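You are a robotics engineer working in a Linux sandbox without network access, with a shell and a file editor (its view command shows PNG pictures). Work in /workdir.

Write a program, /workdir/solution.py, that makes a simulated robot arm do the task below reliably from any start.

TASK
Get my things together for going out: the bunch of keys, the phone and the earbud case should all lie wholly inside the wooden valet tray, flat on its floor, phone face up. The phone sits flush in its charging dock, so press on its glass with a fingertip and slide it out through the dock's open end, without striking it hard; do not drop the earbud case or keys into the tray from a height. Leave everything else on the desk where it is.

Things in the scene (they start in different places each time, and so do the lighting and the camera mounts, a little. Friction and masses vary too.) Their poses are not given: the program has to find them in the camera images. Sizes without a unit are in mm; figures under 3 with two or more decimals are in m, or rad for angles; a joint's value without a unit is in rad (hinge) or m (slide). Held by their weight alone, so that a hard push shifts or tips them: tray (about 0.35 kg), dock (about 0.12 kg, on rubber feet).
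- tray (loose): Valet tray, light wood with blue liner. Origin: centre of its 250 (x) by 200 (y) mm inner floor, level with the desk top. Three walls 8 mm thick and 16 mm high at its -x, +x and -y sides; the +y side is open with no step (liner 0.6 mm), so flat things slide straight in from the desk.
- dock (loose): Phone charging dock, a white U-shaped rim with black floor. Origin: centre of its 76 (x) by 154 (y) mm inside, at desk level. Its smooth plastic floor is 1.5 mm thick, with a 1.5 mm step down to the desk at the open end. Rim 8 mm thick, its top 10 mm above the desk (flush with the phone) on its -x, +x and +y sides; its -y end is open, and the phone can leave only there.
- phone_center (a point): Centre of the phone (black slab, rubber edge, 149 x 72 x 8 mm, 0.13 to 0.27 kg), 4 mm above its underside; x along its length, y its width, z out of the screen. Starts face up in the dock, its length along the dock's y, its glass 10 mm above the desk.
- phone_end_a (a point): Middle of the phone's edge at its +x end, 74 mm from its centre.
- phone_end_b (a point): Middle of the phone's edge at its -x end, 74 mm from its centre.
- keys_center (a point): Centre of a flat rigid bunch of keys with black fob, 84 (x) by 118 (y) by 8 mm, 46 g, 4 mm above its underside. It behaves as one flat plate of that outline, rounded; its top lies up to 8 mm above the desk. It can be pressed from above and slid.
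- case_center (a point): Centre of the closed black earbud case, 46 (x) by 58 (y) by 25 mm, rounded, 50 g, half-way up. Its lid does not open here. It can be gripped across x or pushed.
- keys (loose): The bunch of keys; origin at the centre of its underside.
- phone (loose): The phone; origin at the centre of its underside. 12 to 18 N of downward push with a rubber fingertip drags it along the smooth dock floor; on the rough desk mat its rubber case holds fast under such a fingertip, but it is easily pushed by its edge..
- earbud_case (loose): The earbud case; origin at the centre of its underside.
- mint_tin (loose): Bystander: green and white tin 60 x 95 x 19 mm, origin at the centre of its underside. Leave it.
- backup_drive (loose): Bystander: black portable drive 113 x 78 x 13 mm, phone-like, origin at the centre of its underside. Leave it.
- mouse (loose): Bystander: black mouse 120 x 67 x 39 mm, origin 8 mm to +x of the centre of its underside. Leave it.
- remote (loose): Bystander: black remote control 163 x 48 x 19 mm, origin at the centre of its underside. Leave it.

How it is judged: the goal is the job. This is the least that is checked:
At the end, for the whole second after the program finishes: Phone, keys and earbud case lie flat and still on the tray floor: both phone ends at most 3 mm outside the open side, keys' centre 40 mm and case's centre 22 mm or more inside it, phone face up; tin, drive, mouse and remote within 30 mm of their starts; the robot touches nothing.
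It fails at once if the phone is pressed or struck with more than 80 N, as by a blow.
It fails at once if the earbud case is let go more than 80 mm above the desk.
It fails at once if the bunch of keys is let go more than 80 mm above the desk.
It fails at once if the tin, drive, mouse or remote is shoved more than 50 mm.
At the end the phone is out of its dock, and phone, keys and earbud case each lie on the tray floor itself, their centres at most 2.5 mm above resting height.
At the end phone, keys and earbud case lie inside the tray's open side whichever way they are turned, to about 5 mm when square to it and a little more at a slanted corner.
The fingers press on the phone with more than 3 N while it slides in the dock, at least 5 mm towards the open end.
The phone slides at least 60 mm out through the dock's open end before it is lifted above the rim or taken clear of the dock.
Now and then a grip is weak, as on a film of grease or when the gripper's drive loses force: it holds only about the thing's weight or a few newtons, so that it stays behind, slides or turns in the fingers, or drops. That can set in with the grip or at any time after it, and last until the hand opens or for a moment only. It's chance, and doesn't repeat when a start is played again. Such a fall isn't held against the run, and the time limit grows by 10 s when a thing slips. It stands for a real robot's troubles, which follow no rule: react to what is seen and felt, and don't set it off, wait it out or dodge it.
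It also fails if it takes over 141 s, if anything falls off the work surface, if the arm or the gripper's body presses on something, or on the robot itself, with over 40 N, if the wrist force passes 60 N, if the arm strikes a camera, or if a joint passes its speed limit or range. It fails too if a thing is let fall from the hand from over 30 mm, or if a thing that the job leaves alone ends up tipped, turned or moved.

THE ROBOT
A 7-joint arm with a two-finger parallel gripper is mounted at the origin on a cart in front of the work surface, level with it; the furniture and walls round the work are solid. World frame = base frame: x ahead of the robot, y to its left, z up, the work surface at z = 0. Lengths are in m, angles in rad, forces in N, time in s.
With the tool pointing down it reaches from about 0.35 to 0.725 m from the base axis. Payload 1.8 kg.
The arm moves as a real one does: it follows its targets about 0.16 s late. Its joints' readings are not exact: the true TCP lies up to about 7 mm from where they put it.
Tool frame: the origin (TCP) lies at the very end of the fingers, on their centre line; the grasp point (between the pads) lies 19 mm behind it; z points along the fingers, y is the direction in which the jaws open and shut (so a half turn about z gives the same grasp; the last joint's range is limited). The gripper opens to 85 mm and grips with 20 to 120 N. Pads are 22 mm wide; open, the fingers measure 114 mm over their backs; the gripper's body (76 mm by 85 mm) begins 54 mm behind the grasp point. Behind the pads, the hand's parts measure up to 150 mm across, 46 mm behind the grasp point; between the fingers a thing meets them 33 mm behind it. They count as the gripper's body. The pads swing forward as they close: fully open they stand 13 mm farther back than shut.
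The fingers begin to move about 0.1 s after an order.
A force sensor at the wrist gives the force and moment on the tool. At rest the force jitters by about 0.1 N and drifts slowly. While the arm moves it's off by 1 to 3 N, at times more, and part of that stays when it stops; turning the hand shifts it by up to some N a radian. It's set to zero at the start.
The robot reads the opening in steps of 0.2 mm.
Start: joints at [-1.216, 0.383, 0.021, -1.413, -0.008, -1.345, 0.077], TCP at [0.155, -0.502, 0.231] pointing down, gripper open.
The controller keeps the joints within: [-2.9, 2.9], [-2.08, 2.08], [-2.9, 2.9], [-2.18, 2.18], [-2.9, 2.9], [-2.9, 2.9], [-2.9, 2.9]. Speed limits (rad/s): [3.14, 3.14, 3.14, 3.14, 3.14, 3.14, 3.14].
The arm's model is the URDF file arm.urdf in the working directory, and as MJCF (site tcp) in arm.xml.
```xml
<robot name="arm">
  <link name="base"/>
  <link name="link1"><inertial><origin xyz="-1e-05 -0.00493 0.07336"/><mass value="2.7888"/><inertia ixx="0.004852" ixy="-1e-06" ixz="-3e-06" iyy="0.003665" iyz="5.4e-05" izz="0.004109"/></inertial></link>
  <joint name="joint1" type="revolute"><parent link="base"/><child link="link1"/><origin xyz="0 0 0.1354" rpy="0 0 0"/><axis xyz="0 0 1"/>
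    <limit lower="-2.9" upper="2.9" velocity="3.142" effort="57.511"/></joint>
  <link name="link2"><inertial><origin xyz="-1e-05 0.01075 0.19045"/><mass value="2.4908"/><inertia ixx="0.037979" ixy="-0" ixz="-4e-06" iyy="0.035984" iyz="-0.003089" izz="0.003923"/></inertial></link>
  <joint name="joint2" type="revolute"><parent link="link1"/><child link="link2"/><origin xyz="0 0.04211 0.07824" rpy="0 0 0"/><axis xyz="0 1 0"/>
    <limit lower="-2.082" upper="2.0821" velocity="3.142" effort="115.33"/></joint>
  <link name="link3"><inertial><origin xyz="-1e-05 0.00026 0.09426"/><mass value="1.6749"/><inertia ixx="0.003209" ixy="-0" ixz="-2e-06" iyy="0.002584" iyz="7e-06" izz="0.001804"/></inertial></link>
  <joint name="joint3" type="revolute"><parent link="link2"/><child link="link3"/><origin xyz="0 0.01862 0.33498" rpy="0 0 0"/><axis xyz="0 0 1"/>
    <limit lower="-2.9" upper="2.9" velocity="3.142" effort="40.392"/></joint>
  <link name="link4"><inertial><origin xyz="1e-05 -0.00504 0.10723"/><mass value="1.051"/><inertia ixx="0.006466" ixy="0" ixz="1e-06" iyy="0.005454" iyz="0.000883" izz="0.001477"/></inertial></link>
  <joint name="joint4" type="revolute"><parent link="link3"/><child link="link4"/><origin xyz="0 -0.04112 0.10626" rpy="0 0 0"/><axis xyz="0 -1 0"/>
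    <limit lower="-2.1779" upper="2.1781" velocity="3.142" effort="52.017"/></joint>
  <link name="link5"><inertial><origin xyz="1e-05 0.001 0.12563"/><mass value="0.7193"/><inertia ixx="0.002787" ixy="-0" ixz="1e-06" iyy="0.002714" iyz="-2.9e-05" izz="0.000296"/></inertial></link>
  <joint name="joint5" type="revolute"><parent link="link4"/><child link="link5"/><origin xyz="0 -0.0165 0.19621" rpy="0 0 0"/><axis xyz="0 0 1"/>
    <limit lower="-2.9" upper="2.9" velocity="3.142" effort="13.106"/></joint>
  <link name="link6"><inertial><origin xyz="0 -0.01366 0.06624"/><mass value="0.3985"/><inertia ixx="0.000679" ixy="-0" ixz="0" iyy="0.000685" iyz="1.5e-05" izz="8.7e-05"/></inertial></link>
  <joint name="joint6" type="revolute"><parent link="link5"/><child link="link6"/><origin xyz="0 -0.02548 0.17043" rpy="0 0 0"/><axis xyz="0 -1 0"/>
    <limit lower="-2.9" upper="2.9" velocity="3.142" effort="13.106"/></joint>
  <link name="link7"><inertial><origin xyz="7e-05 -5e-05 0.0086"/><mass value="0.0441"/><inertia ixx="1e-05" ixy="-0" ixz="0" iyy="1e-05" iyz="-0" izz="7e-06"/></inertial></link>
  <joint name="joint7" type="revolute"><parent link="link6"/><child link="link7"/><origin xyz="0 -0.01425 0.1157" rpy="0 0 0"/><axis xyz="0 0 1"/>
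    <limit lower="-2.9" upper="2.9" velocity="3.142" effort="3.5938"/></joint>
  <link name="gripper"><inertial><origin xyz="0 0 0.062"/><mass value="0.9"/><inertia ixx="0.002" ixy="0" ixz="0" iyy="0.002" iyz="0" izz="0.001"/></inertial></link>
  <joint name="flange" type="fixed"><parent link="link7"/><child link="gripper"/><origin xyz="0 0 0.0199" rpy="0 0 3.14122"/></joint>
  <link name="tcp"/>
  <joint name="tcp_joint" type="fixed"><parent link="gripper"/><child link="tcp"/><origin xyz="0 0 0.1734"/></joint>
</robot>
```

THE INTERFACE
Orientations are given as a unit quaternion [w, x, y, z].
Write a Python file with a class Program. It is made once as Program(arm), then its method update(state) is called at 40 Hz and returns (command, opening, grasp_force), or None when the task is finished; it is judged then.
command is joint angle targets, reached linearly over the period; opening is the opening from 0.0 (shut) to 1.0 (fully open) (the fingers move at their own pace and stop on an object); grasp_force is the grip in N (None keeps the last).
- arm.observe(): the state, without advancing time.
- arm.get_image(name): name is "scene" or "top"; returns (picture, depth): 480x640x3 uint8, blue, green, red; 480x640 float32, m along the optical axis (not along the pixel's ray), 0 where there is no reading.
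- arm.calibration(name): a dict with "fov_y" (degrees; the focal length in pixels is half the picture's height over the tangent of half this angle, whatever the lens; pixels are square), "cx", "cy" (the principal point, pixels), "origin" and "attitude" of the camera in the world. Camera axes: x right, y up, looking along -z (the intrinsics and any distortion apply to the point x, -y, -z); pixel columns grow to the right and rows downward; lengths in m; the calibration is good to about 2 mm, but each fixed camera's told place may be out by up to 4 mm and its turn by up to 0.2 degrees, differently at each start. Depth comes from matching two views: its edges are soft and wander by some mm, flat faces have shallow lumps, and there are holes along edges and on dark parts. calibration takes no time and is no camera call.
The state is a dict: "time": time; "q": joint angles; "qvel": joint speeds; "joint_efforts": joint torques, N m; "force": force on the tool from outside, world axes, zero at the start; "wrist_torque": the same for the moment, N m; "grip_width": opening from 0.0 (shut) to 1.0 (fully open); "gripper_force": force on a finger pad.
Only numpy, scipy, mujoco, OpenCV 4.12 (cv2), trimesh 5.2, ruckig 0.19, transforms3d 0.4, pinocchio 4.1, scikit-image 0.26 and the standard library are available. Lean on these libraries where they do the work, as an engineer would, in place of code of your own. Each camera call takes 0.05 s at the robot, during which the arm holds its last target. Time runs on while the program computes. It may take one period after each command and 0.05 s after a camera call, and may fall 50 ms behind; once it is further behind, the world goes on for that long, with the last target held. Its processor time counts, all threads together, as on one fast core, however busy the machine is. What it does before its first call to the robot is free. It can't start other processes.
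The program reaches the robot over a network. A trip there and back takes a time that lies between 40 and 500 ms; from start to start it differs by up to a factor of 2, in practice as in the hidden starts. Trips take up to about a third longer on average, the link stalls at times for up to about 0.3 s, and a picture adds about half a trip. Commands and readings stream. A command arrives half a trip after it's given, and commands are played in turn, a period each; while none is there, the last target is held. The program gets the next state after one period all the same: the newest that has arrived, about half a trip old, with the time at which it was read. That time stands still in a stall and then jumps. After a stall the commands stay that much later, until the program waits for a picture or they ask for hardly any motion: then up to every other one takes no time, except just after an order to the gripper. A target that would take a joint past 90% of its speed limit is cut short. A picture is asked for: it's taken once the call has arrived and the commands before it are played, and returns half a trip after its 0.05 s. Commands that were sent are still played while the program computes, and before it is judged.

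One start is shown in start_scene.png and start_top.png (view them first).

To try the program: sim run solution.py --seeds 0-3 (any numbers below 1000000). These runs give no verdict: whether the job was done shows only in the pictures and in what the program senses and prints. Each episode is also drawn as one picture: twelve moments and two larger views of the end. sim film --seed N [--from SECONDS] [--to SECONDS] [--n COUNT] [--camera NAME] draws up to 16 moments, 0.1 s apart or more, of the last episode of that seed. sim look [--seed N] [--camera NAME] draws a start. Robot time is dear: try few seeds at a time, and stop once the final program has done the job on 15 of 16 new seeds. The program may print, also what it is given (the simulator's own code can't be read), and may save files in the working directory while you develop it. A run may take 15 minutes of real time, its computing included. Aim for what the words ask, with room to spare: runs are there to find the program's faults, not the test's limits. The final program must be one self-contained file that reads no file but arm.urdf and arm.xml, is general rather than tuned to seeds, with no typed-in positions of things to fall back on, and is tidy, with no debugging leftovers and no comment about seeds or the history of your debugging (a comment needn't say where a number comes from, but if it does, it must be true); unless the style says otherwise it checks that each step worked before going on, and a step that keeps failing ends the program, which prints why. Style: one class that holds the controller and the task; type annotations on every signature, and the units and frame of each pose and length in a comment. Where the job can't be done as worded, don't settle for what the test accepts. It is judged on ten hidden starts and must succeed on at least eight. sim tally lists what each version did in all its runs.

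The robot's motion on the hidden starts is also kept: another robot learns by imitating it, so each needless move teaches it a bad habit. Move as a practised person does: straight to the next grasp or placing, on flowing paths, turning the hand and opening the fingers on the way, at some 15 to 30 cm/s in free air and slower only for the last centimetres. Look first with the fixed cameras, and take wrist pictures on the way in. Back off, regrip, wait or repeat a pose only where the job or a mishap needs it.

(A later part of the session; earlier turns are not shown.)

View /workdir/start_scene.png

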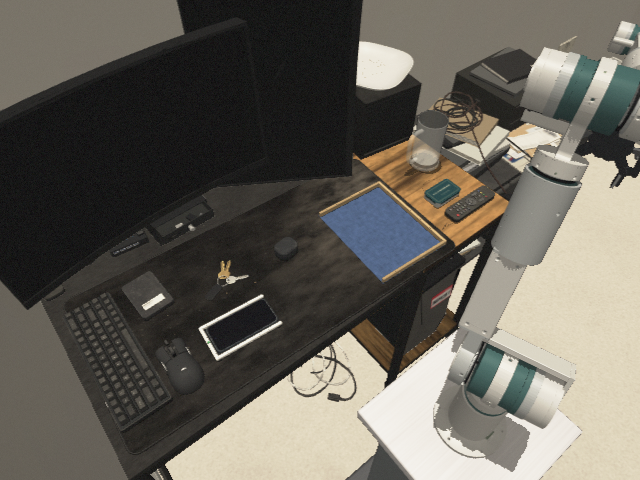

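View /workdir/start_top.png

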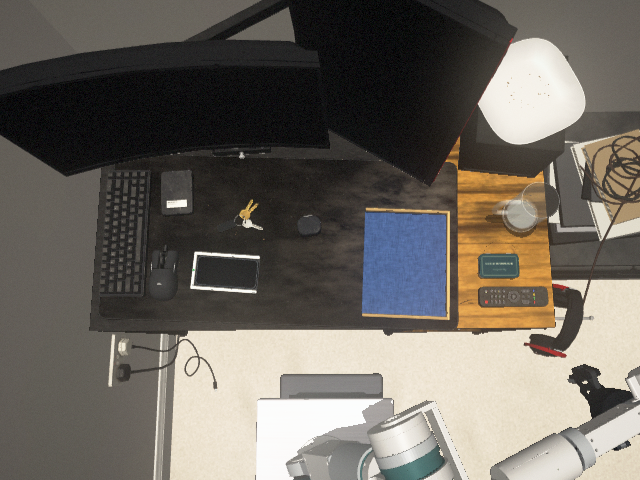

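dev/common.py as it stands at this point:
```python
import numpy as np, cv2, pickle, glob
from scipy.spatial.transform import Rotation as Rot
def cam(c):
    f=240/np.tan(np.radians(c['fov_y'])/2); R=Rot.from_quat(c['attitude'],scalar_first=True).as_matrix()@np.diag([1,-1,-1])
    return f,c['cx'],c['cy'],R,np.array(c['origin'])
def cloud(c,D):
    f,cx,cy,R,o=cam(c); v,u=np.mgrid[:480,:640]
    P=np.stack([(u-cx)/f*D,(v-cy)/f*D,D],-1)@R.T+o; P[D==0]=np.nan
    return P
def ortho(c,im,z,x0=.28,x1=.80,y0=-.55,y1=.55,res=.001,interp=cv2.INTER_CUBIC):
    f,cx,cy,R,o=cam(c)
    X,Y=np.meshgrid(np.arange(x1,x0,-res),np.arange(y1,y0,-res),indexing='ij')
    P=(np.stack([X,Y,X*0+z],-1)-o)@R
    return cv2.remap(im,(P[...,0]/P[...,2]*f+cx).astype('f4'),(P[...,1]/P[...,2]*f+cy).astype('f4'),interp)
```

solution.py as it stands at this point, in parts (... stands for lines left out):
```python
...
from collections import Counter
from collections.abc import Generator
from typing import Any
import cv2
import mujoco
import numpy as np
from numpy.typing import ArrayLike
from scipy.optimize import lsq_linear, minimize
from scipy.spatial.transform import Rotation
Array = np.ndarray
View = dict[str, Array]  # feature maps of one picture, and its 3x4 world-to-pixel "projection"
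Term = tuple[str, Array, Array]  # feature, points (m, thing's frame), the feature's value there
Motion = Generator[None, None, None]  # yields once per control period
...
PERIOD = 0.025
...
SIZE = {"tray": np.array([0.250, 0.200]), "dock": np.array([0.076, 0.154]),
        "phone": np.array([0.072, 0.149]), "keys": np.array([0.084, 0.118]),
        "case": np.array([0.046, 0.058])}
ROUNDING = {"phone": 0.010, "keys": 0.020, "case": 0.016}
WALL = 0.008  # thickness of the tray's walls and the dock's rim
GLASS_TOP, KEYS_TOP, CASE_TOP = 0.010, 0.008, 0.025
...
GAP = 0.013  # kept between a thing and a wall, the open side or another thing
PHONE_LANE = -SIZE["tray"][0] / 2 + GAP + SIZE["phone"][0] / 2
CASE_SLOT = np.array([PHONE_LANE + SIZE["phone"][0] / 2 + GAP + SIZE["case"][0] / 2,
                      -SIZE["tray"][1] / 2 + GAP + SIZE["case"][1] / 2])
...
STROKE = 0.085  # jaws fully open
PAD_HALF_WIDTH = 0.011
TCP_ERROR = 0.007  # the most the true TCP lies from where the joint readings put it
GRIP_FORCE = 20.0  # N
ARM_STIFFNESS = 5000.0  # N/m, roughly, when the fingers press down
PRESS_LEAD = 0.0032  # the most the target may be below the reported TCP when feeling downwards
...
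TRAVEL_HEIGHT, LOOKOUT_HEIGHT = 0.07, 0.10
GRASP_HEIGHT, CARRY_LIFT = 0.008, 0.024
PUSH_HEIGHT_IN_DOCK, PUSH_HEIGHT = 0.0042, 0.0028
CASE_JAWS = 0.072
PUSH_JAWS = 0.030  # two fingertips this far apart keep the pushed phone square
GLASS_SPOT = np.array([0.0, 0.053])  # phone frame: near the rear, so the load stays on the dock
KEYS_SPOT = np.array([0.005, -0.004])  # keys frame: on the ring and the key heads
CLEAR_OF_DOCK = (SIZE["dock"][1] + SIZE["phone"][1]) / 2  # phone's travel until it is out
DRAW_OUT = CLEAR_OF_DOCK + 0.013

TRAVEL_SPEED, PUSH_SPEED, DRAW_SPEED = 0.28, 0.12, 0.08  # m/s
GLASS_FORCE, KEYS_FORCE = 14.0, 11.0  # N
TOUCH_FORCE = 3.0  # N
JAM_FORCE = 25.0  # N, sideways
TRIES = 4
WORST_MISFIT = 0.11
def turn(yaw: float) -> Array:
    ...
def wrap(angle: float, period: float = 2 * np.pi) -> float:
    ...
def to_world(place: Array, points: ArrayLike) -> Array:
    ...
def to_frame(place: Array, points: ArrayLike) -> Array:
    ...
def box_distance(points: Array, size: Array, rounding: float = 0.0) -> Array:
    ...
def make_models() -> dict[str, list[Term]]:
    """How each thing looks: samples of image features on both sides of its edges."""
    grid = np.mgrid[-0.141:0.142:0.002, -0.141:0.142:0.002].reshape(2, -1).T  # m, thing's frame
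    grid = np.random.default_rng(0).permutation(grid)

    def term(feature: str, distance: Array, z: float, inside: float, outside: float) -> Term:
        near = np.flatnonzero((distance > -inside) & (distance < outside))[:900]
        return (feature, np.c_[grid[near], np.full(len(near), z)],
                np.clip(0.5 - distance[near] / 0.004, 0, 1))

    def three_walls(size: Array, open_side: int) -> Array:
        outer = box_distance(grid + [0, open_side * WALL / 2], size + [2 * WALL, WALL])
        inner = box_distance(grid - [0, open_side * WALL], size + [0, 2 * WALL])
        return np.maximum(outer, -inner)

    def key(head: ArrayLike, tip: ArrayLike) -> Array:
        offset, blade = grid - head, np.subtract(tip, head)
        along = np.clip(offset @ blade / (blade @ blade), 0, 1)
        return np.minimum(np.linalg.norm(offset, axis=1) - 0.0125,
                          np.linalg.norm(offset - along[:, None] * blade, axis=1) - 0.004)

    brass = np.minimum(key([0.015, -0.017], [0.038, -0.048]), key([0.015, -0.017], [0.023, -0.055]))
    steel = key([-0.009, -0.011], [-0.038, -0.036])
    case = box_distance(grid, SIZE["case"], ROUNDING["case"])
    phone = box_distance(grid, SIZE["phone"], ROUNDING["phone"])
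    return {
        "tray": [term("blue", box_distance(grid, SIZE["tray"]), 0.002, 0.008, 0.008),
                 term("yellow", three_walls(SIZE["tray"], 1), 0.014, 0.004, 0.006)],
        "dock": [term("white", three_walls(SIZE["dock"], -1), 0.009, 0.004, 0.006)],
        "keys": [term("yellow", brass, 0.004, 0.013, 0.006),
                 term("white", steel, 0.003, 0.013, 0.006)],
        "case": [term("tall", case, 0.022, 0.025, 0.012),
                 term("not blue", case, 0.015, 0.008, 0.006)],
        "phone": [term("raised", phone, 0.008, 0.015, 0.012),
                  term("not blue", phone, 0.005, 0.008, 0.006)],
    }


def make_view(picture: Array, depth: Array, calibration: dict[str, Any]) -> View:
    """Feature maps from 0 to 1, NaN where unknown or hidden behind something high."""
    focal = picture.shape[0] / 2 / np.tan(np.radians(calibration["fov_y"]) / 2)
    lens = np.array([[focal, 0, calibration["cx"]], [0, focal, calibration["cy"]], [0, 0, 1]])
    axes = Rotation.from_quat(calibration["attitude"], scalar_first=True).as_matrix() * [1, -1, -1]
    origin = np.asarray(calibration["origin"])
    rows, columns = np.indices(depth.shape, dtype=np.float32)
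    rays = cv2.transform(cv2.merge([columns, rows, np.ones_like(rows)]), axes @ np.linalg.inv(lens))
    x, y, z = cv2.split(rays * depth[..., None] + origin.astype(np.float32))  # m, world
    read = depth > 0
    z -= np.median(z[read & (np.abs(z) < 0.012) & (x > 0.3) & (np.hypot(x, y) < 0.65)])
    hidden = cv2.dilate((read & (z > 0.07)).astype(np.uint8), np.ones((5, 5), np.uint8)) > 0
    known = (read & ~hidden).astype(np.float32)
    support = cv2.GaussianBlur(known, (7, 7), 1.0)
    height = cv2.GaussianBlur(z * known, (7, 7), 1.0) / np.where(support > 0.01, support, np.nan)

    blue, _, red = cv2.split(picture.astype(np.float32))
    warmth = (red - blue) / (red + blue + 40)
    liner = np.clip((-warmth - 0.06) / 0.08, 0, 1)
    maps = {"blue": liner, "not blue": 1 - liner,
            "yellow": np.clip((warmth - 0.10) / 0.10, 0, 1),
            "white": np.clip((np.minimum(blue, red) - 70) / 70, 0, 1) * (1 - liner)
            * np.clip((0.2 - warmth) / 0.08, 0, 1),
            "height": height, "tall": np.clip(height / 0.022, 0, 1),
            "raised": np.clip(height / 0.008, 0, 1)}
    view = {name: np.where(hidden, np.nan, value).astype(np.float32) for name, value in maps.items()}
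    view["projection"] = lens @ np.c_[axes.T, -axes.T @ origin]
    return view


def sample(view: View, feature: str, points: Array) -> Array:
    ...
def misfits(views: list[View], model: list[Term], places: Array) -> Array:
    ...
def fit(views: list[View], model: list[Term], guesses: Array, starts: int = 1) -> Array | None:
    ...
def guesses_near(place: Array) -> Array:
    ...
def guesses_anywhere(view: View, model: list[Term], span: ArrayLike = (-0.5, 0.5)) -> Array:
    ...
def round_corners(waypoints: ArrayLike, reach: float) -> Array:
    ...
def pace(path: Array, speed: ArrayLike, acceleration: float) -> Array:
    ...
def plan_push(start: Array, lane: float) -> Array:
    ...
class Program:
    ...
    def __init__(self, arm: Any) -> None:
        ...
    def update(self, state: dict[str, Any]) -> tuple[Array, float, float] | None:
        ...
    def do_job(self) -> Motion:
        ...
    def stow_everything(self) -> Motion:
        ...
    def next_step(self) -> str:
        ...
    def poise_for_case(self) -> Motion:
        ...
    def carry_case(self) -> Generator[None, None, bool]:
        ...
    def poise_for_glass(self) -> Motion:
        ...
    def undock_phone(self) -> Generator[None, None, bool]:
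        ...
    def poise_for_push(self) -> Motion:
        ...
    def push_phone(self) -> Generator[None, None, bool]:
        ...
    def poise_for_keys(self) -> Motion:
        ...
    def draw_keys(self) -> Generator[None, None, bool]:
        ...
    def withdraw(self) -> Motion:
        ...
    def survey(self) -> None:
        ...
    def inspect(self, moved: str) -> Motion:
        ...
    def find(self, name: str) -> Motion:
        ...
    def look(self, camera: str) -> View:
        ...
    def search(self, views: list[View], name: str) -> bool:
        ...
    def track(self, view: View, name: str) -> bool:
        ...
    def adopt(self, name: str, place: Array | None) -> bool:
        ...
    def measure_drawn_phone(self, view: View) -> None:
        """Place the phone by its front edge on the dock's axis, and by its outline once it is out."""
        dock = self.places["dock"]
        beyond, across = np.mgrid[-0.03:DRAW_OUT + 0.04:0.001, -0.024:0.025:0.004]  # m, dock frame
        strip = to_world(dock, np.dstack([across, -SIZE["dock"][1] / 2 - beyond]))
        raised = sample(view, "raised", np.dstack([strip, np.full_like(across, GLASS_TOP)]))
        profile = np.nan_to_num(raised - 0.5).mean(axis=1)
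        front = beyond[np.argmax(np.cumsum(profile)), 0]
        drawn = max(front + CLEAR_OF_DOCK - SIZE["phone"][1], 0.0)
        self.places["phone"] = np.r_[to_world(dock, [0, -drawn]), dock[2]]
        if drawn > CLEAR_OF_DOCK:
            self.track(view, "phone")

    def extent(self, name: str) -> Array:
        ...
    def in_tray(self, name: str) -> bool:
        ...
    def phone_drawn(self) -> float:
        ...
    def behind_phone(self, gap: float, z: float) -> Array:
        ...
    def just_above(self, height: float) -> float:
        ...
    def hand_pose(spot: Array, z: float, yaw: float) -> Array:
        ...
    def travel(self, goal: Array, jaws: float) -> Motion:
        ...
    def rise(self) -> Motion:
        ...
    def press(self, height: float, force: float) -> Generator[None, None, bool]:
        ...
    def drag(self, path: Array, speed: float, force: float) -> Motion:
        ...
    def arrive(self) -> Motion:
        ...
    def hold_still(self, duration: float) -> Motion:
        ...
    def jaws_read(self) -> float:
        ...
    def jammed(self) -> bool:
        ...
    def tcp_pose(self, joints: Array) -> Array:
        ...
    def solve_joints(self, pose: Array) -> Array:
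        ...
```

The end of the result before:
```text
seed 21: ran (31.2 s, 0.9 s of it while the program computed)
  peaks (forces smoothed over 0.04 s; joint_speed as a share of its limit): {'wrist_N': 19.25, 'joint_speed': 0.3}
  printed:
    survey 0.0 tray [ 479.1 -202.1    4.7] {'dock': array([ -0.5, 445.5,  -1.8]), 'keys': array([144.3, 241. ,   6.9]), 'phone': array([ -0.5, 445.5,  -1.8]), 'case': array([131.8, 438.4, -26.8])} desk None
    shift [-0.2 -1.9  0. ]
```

```bash
cd /workdir; ls -t data | head -4; ls -t pics | head -4; sim tally | tail -8; cat > dev/sum.py <<'E'
import sys; sys.path.insert(0,'.'); from common import *; import solution as S
np.set_printoptions(precision=1,suppress=True,linewidth=200); M=S.make_models(); o=[]
for f in sys.argv[1:]:
    log,pics,first,sh=pickle.load(open(f,'rb')); print(f,len(pics),'pics',round(log[-1][1]['time'],1))
    for tag in ('undock_phone/press','undock_phone/drag','draw_keys/press','draw_keys/drag','push_phone','carry_case'):
        L=[l for l in log if l[0].startswith(tag) and 'arrive' not in l[0]]; F=np.array([l[1]['force']-l[5] for l in L][20 if 'press' not in tag else 0:])
        print('  ',tag,round(len(L)*.025,1),'s Fz',np.percentile(F[:,2],[0,10,50,90,100]),'Fxy',np.linalg.norm(F[:,:2],axis=1).max().round(1),'pad',np.percentile([l[1]['gripper_force'] for l in L],[50,90,100]))
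    tops=[p for p in pics if p[0]=='top']
    o.append(np.hstack([(255*(ortho(p[2],p[1][0],.008,x0=.33,x1=.68,y0=-.33,y1=.36,res=.0011)/255)**.6).astype('u1') for p in (tops[0],tops[2],tops[-1])]))
cv2.imwrite('/tmp/m.png',np.vstack(o))
E
python dev/sum.py $(ls -t data/run* | head -3)
```

View /tmp/m.png

```text
run_463_171.pkl
run_479_202.pkl
run_494_177.pkl
long_476_181.pkl
film_11_0.png
film_10_0.png
film_9_0.png
part_2_0.png
version 1, dev/cap.py: 6 runs, on seeds 0-5; peak wrist force 0 N, highest fall 0 mm, largest shift of a thing to be left alone 0 mm
version 2, dev/exp1.py: 1 runs, on seeds 0; peak wrist force 22 N, highest fall 0 mm, largest shift of a thing to be left alone 0 mm
version 3, dev/logged.py: 1 runs, on seeds 0; peak wrist force 21 N, highest fall 0 mm, largest shift of a thing to be left alone 47 mm
version 4, dev/exp2_jaws.py: 1 runs, on seeds 0; peak wrist force 21 N, highest fall 0 mm, largest shift of a thing to be left alone 49 mm
version 5, dev/exp2_high.py: 1 runs, on seeds 0; peak wrist force 21 N, highest fall 0 mm, largest shift of a thing to be left alone 43 mm
version 6, dev/exp2_long.py: 1 runs, on seeds 0; peak wrist force 21 N, highest fall 0 mm, largest shift of a thing to be left alone 0 mm
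version 7, dev/logged.py: 3 runs, on seeds 21,34,37; peak wrist force 20 N, highest fall 0 mm, largest shift of a thing to be left alone 0 mm
The program as it stands hasn't run.
data/run_463_171.pkl 7 pics 28.5
   undock_phone/press 1.1 s Fz [-0.5 -0.3 -0.1  0.3  3. ] Fxy 0.7 pad [0.  0.4 1.5]
   undock_phone/drag 2.5 s Fz [13.5 15.6 17.  18.2 18.9] Fxy 8.2 pad [8.5 9.2 9.7]
   draw_keys/press 1.2 s Fz [-0.3 -0.1  0.2  1.6  3.7] Fxy 0.7 pad [0.  0.8 1.9]
   draw_keys/drag 2.5 s Fz [ 8.3  9.3 10.3 12.5 13.1] Fxy 3.9 pad [4.9 6.1 6.5]
   push_phone 3.3 s Fz [-1.7 -1.2 -0.4  0.3  1.6] Fxy 2.7 pad [0.1 0.2 0.9]
   carry_case 3.6 s Fz [-2.3 -1.4  0.   4.8  9.5] Fxy 3.3 pad [20.2 20.6 21.5]
data/run_479_202.pkl 7 pics 29.1
   undock_phone/press 1.1 s Fz [0.  0.2 0.4 0.8 3.1] Fxy 0.7 pad [0.  0.3 1.4]
   undock_phone/drag 2.5 s Fz [14.9 15.5 16.6 18.4 19.6] Fxy 7.6 pad [8.  8.7 9.6]
   draw_keys/press 1.0 s Fz [-0.3 -0.2  0.1  1.8  3.7] Fxy 0.5 pad [0.  1.1 2. ]
   draw_keys/drag 2.7 s Fz [ 7.9  8.8 10.5 12.6 13.8] Fxy 4.1 pad [5.  6.1 6.9]
   push_phone 3.8 s Fz [-1.4 -0.6  0.3  1.6  2.1] Fxy 2.9 pad [0.2 0.4 0.9]
   carry_case 3.7 s Fz [-2.9 -1.9 -0.4  4.2  6. ] Fxy 3.0 pad [20.5 20.8 21.3]
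data/run_494_177.pkl 7 pics 29.1
   undock_phone/press 1.2 s Fz [0.  0.5 0.8 1.8 3.6] Fxy 0.7 pad [0.  0.7 1.5]
   undock_phone/drag 2.5 s Fz [14.8 15.2 15.8 18.1 19.7] Fxy 6.3 pad [7.6 8.2 9.5]
   draw_keys/press 1.1 s Fz [-0.7 -0.2  0.   1.3  3.5] Fxy 0.7 pad [0.  0.7 1.7]
   draw_keys/drag 3.8 s Fz [ 7.6  8.6 12.6 14.9 15.6] Fxy 4.8 pad [6.4 7.4 8. ]
   push_phone 3.0 s Fz [-0.3  0.2  0.9  1.7  3.2] Fxy 2.9 pad [0.2 0.3 0.6]
   carry_case 2.9 s Fz [-2.  -0.9  0.4  6.1  7.3] Fxy 3.2 pad [20.3 20.9 21. ]
```

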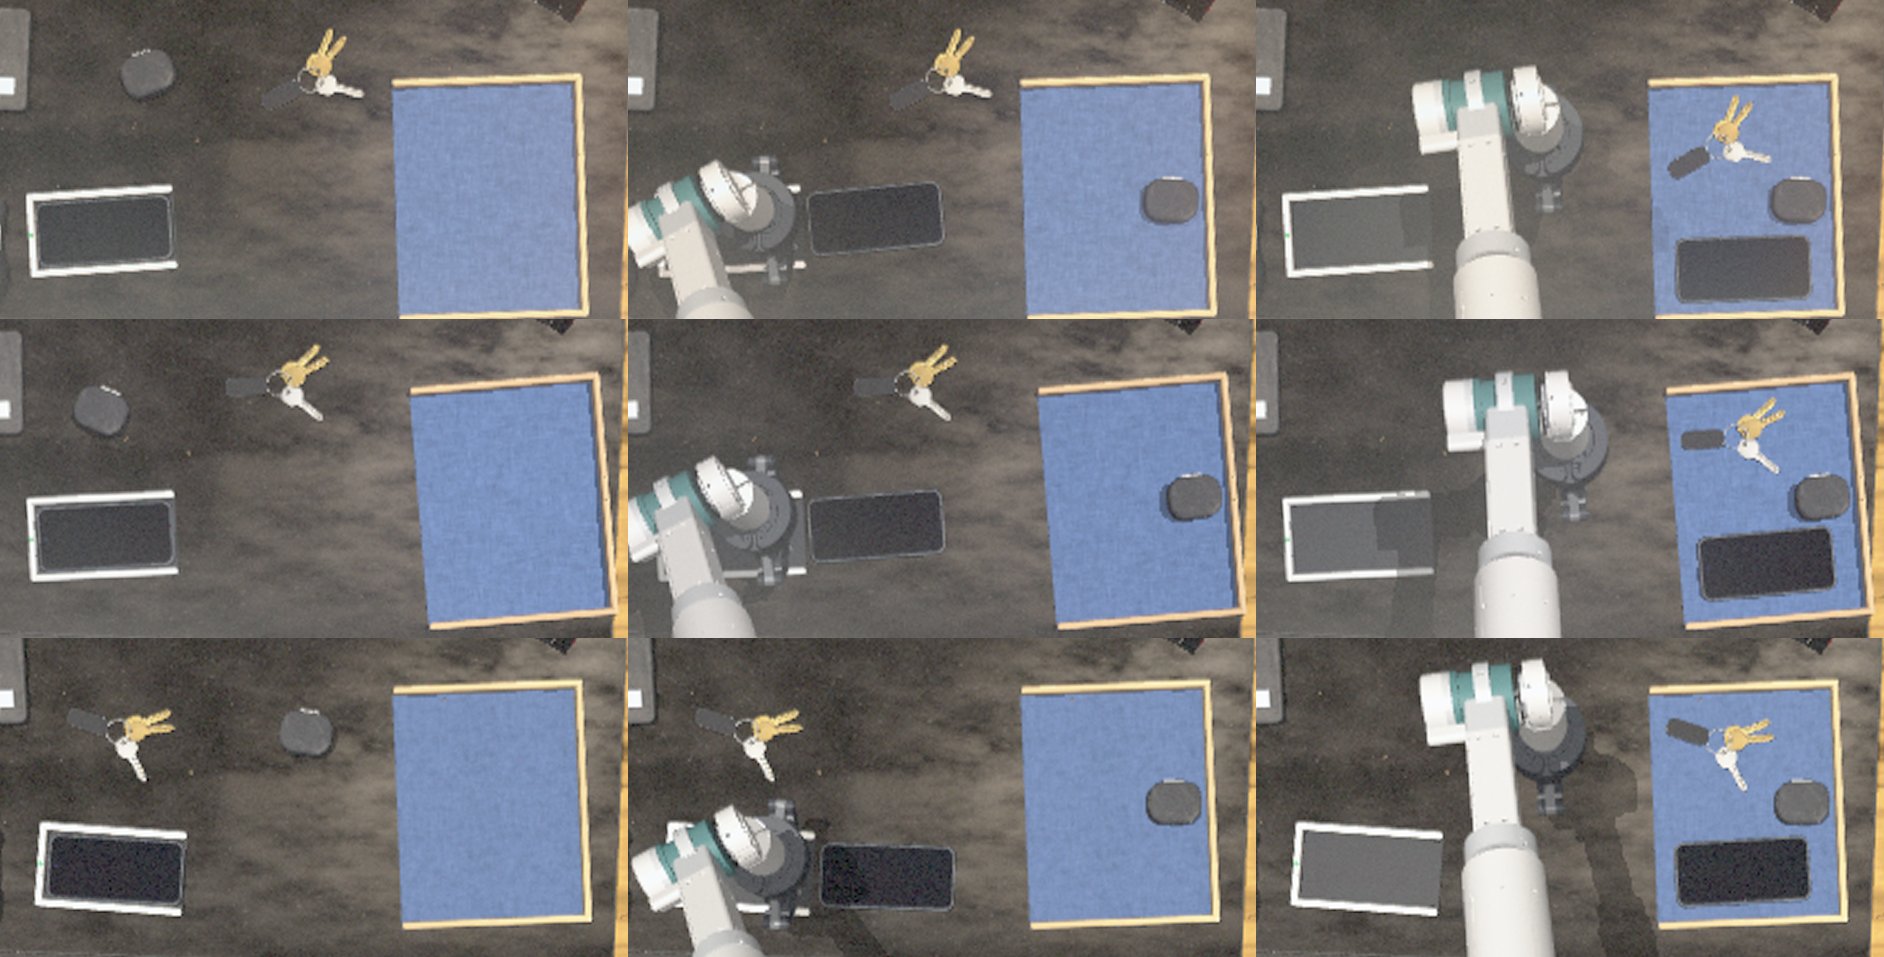

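```bash
cd /workdir; cat > dev/ph.py <<'E'
import sys; sys.path.insert(0,'.'); from common import *; import solution as S
from scipy.optimize import minimize
np.set_printoptions(precision=1,suppress=True,linewidth=200); M=S.make_models()
t=np.linspace(-1,1,40); B=np.vstack([np.c_[t*0+.0345*s,t*.06] for s in (-1,1)]+[np.c_[t[::2]*.024,t[::2]*0+.0725*s] for s in (-1,1)])
for f in sys.argv[1:]:
    log,pics,first,sh=pickle.load(open(f,'rb')); D,T=first['dock'],first['tray']
    def view(p): cal=dict(p[2]); cal['origin']=cal['origin']+sh[p[0]]; v=S.make_view(*p[1],cal); g=p[1][0].astype('f4').mean(2); v['r']=np.clip(cv2.GaussianBlur(g,(0,0),.7)-cv2.medianBlur(g,5),0,30); return v
    P=S.Program.__new__(S.Program); P.models=M; P.places=dict(first); v=view(pics[3]); P.measure_drawn_phone(v); est=P.places['phone']
    sc=lambda p:-np.nan_to_num(S.sample(v,'r',np.c_[S.to_world(p,B),np.full(len(B),.008)][None])).mean()
    G=est+np.mgrid[-4:5,-4:5,-4:5].reshape(3,-1).T*[.002,.002,.02]; g=G[np.argmin([sc(p) for p in G])]
    tr=minimize(sc,g,method='Nelder-Mead',options={'initial_simplex':g+np.vstack([np.zeros(3),np.diag([.001,.001,.01])])}).x
    rel=lambda F,p:np.r_[S.to_frame(F,p[:2])*1000,S.wrap(p[2]-F[2],np.pi)*57.3]
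    ve=view(pics[4]); fin=S.fit([ve],M['phone'],S.guesses_near(np.r_[S.to_world(T,[-.076,0]),T[2]])); cs=S.fit([ve],M['case'],S.guesses_near(np.r_[S.to_world(T,S.CASE_SLOT),T[2]]))
    print(f,'est',rel(D,est),'border',rel(D,tr),'final',rel(T,fin),'case',rel(T,cs))
    if len(sys.argv)<5:
      i0=[i for i,l in enumerate(log) if l[0].startswith('poise_for_push')][0]
      for tag,st,c,m,j,tt in log[i0-6:i0+26:3]: print('    ',S.to_frame(D,m[:2])*1000,round(m[2]*1000,1),st['force']-tt,round(st['wrist_torque'][0]/.187,1))
E
python dev/ph.py $(ls -t data/run* | head -3)
```

```text
data/run_463_171.pkl est [   3.1 -152.     0.2] border [   3.7 -156.6    1.7] final [-76.9   0.8  -0.1] case [ -5.3 -60.9   1.9]
     [  0.1 -46.8] 13.4 [-3.9  7.2 17.2] 6.6
     [  0.1 -67.1] 13.4 [-2.3  6.3 17.3] 6.2
     [  0.2 -73.6] 13.3 [-2.7  6.9 16.1] 6.0
     [  0.3 -83.2] 13.2 [-1.6  4.5 15.9] 4.9
     [  0.3 -83.5] 13.2 [-2.1  5.2 16.2] 5.1
     [  0.4 -85.4] 13.2 [-2.7  6.1 15.9] 5.6
     [  1.2 -94. ] 13.1 [-0.7  4.2 13.8] 3.9
     [  2.2 -99.7] 13.0 [ 0.2  3.4 11. ] 3.0
     [   0.5 -106.1] 11.8 [-0.5  1.2  1.6] 0.6
     [   0.7 -108.6] 11.6 [-0.6  2.5  7.9] 2.0
     [   0.8 -109.3] 11.6 [0.9 1.1 4. ] 0.7
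data/run_479_202.pkl est [   2.3 -155.9    6.1] border [   2.9 -156.3    1.5] final [-67.6   4.6  -0. ] case [ -0.6 -60.8   3. ]
     [  0.3 -68. ] 13.4 [-2.5  7.2 18.6] 6.9
     [  0.4 -74.9] 13.4 [-1.8  7.  17.4] 6.7
     [  0.5 -81.4] 13.3 [-2.8  6.6 16.4] 6.4
     [  0.6 -85.5] 13.3 [-2.4  6.  15.8] 6.3
     [  1.  -91.8] 13.2 [-1.   5.3 14.6] 5.3
     [   1.  -102.7] 12.0 [ 0.6  0.  -0.8] -0.4
     [   0.4 -107.1] 11.7 [-0.4  1.5  3.5] 0.8
     [   0.6 -107.9] 11.7 [0.5 1.2 5.1] 1.1
     [   0.4 -108. ] 11.8 [0.4 1.2 1. ] 1.1
     [  -0.9 -109.7] 12.0 [-0.2 -1.3  0.1] -0.1
     [  -1.9 -111.3] 14.6 [ 0.2 -0.9 -0.3] -0.1
data/run_494_177.pkl est [   3.5 -155.     3.1] border [   2.6 -159.     2. ] final [-72.7   4.6   0.4] case [ -0.6 -62.1   1. ]
     [  0.6 -65.1] 13.3 [-1.8  4.8 16.9] 5.8
     [  0.7 -71.2] 13.3 [-1.6  4.8 15.6] 5.8
     [  0.9 -79.7] 13.2 [-0.7  4.9 15.4] 5.5
     [  1.  -86.7] 13.1 [-0.4  3.2 14.5] 5.2
     [  1.6 -93.4] 13.1 [-1.2  2.6 14.1] 3.9
     [  1.8 -96.8] 13.0 [ 0.7  1.8 13.5] 3.4
     [   0.2 -102.6] 11.6 [-0.5  1.   3.5] 0.8
     [   0.5 -106.5] 11.5 [-0.1  1.5  8.1] 2.1
     [   0.4 -107.3] 11.5 [0.6 0.7 6.4] 1.3
     [   0.3 -107.9] 11.5 [0.4 0.3 6.1] 1.5
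     [  -1.6 -110.4] 12.5 [-0.9 -1.2 -0. ] 0.0
```

```bash
cd /workdir; python - <<'E'
s=open('solution.py').read()
def rep(a,b):
    global s
    assert s.count(a)==1,(s.count(a),a); s=s.replace(a,b)
rep("CLEAR_OF_DOCK + 0.013","CLEAR_OF_DOCK + 0.017")
rep('''                  term("not blue", phone, 0.005, 0.008, 0.006)],
''','''                  term("not blue", phone, 0.005, 0.008, 0.006)],
        "bezel": [("line", np.c_[bezel, np.full(len(bezel), 0.008)], np.ones(len(bezel)))],
''')
rep('''    return {
        "tray": [term''','''    bezel = grid[np.abs(phone + 0.0015) < 0.0006]  # the light line round the phone's glass
    return {
        "tray": [term''')
rep('''    warmth = (red''','''    grey = cv2.cvtColor(picture, cv2.COLOR_BGR2GRAY)
    ridge = cv2.GaussianBlur(grey.astype(np.float32), (5, 5), 0.7) - cv2.medianBlur(grey, 7)
    warmth = (red''')
rep('''            "height": height, "tall": np.clip(height / 0.022, 0, 1),
            "raised": np.clip(height / 0.008, 0, 1)}''','''            "line": np.clip(ridge / 5, 0, 1),
            "tall": np.clip(height / 0.022, 0, 1), "raised": np.clip(height / 0.008, 0, 1)}''')
rep('''        if drawn > CLEAR_OF_DOCK:
            self.track(view, "phone")
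''','''        steps = np.mgrid[-4:5, -4:5, -5:6].reshape(3, -1).T * [0.002, 0.002, 0.02]
        self.adopt("phone", fit([view], self.models["bezel"], self.places["phone"] + steps))
''')
rep("by its front edge on the dock's axis, and by its outline once it is out.","on the dock's axis by the step at its front, then exactly by its bezel.")
open('solution.py','w').write(s)
E
sed -i 's/if len(sys.argv)<5:/print("   bezel misfit",S.misfits([v],M["bezel"],est)*100,len(M["bezel"][0][1]))\n    if 0:/' dev/ph.py; python dev/ph.py data/run_4*.pkl 2>&1
cat > dev/fp.py <<'E'
import sys; sys.path.insert(0,'.'); from common import *; import solution as S
np.set_printoptions(precision=1,suppress=True,linewidth=200); M=S.make_models(); S.WORST_MISFIT=1
for f in sys.argv[1:]:
    log,pics,first,sh=pickle.load(open(f,'rb')); T,D=first['tray'],first['dock']; print(f)
    for k,p in enumerate(pics):
        cal=dict(p[2]); cal['origin']=cal['origin']+sh[p[0]]; v=S.make_view(*p[1],cal); print('  ',k,p[0].ljust(5),end=' ')
        for n in ('case','phone','keys'):
            q=S.fit([v],M[n],S.guesses_anywhere(v,M[n],[T[1]-.1,D[1]+.077]),3); print(n,S.to_frame(T,q[:2])*1000,S.misfits([v],M[n],q).ravel()*100,end=' | ')
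        print()
E
python dev/fp.py data/run_4*.pkl
```

```text
data/run_463_171.pkl est [   4.1 -156.7    1.4] border [   3.6 -156.6    1.8] final [-76.9   0.8  -0.1] case [ -5.3 -60.9   1.9]
   bezel misfit [[6.4]] 200
data/run_476_181.pkl est [  0.  -99.3   2.8] border [  1.8 -99.4  -0.1] final [-77.8   3.6   0.5] case [ -6.5 -57.6   7. ]
   bezel misfit [[10.]] 200
data/run_479_202.pkl est [   3.4 -156.9    1.1] border [   2.9 -156.4    1.5] final [-67.6   4.6  -0. ] case [ -0.6 -60.8   3. ]
   bezel misfit [[10.6]] 200
data/run_494_177.pkl est [   3.1 -158.8    2.2] border [   2.6 -159.     2. ] final [-72.7   4.6   0.4] case [ -0.6 -62.1   1. ]
   bezel misfit [[7.1]] 200
data/run_463_171.pkl
   0 top   case [144.5 364.4] [ 2.2 43.9] | phone [256.3 -54. ] [17.4 30.8] | keys [131.7 185.7] [6.2 2.7] | 
   1 scene case [143.4 367.5] [ 3.1 43.9] | phone [259.3 -58.8] [15.5 29.6] | keys [132.  185.6] [9.8 2. ] | 
   2 top   case [ -5.  -60.5] [4.3 3.3] | phone [257.3 -54.2] [16.8 31. ] | keys [131.7 185.8] [6.1 2.7] | 
   3 top   case [ -4.9 -60.6] [3.4 2.9] | phone [-15.2 267.6] [ 7.  36.4] | keys [131.8 185.8] [6.4 2.6] | 
   4 top   case [ -5.1 -60.8] [3.6 3.5] | phone [-76.8   0.8] [8.7 1.2] | keys [152.5 -93.3] [16.4 35.8] | 
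   5 top   case [ -5.1 -60.8] [3.9 3.6] | phone [-77.    0.6] [10.5  1.2] | keys [52.8 20.1] [4.4 2.3] | 
   6 scene case [ -4.7 -53. ] [10.9 16.5] | phone [-75.    0.9] [13.1  5.7] | keys [53.9 20.3] [4.3 2.6] | 
data/run_476_181.pkl
   0 top   case [ 92.2 398.2] [ 2.3 43.8] | phone [242.4 -44.3] [16.2 31.2] | keys [ 90.8 238. ] [7.7 2.7] | 
   1 scene case [ 93.  398.7] [ 3.2 43.9] | phone [241.9 -51. ] [15.2 29.6] | keys [ 90.6 238. ] [6.4 2.1] | 
   2 top   case [ -6.4 -57.8] [3.4 2.6] | phone [242.6 -43.1] [17.3 31.9] | keys [ 90.9 237.9] [7.7 2.8] | 
   3 top   case [ -6.3 -57.6] [3.1 2.6] | phone [244.3 -43. ] [16.1 30.8] | keys [ 90.8 238. ] [7.8 2.8] | 
   4 top   case [ -6.4 -57.6] [3.3 2.6] | phone [-77.5   3.6] [9.1 2.9] | keys [ 90.8 238. ] [15.5 19.3] | 
   5 top   case [ -6.2 -57.6] [3.  2.7] | phone [-77.4   3.7] [9.1 2.9] | keys [65.7 25.1] [4.3 2.5] | 
   6 top   case [ -6.2 -57.7] [3.2 2.7] | phone [-77.4   3.7] [7.2 2.9] | keys [65.7 25.1] [4.4 2.5] | 
data/run_479_202.pkl
   0 top   case [132.  436.8] [ 3.3 43.9] | phone [241.8 -36.9] [15.2 32.6] | keys [144.3 241. ] [7.5 1.6] | 
   1 scene case [131.1 439.7] [ 4.3 43.9] | phone [242.7 -44.5] [14.5 30.5] | keys [144.6 240.6] [7.5 1.6] | 
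   2 top   case [ -0.5 -60.5] [5.5 2.4] | phone [244.6 -33.1] [15.8 31.1] | keys [144.3 240.9] [7.2 1.8] | 
   3 top   case [ -0.7 -60.7] [5.  2.5] | phone [ -3.1 289.6] [ 6.4 38.4] | keys [144.3 240.9] [7.5 1.8] | 
   4 top   case [ -0.7 -60.7] [4.7 2.5] | phone [-67.4   4.6] [7.2 2.6] | keys [142.4 239.5] [13.9 10.2] | 
   5 top   case [ -0.6 -60.9] [5.5 2.4] | phone [-67.5   4.6] [7.  2.5] | keys [67.9 25.2] [4.7 2.3] | 
   6 scene case [ -2.6 -54.5] [11.4 11.2] | phone [-67.3   4.8] [9.5 5.5] | keys [67.7 25.5] [4.3 3. ] | 
data/run_494_177.pkl
   0 top   case [ 82.8 196.7] [ 2.  43.8] | phone [225.5 -50.4] [16.4 30.7] | keys [ 91.1 404.7] [8.8 2.5] | 
   1 scene case [ 85.4 197.8] [ 5.7 43.9] | phone [226.5 -55.6] [14.3 30.2] | keys [ 91.1 404.4] [5.8 2.5] | 
   2 top   case [ -0.8 -62.5] [4.3 2. ] | phone [224.6 -51.5] [15.8 31.5] | keys [ 91.2 404.6] [9.1 2.4] | 
   3 top   case [ -0.4 -62.7] [4.  1.9] | phone [-67.4 261.1] [ 8.1 36.9] | keys [ 91.1 404.7] [8.6 2.5] | 
   4 top   case [ -0.8 -62.6] [4.4 2. ] | phone [-72.7   4.5] [4.  3.2] | keys [ 90.2 404.2] [ 9.8 12.4] | 
   5 top   case [ -0.6 -62.7] [4.5 1.9] | phone [-72.6   4.5] [5.9 3.6] | keys [64.5 25.5] [4.1 2.4] | 
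   6 scene case [237.6 -14.7] [20.  29.8] | phone [-71.3   5.7] [12.8  7.8] | keys [64.8 25.8] [3.5 2.3] |
```

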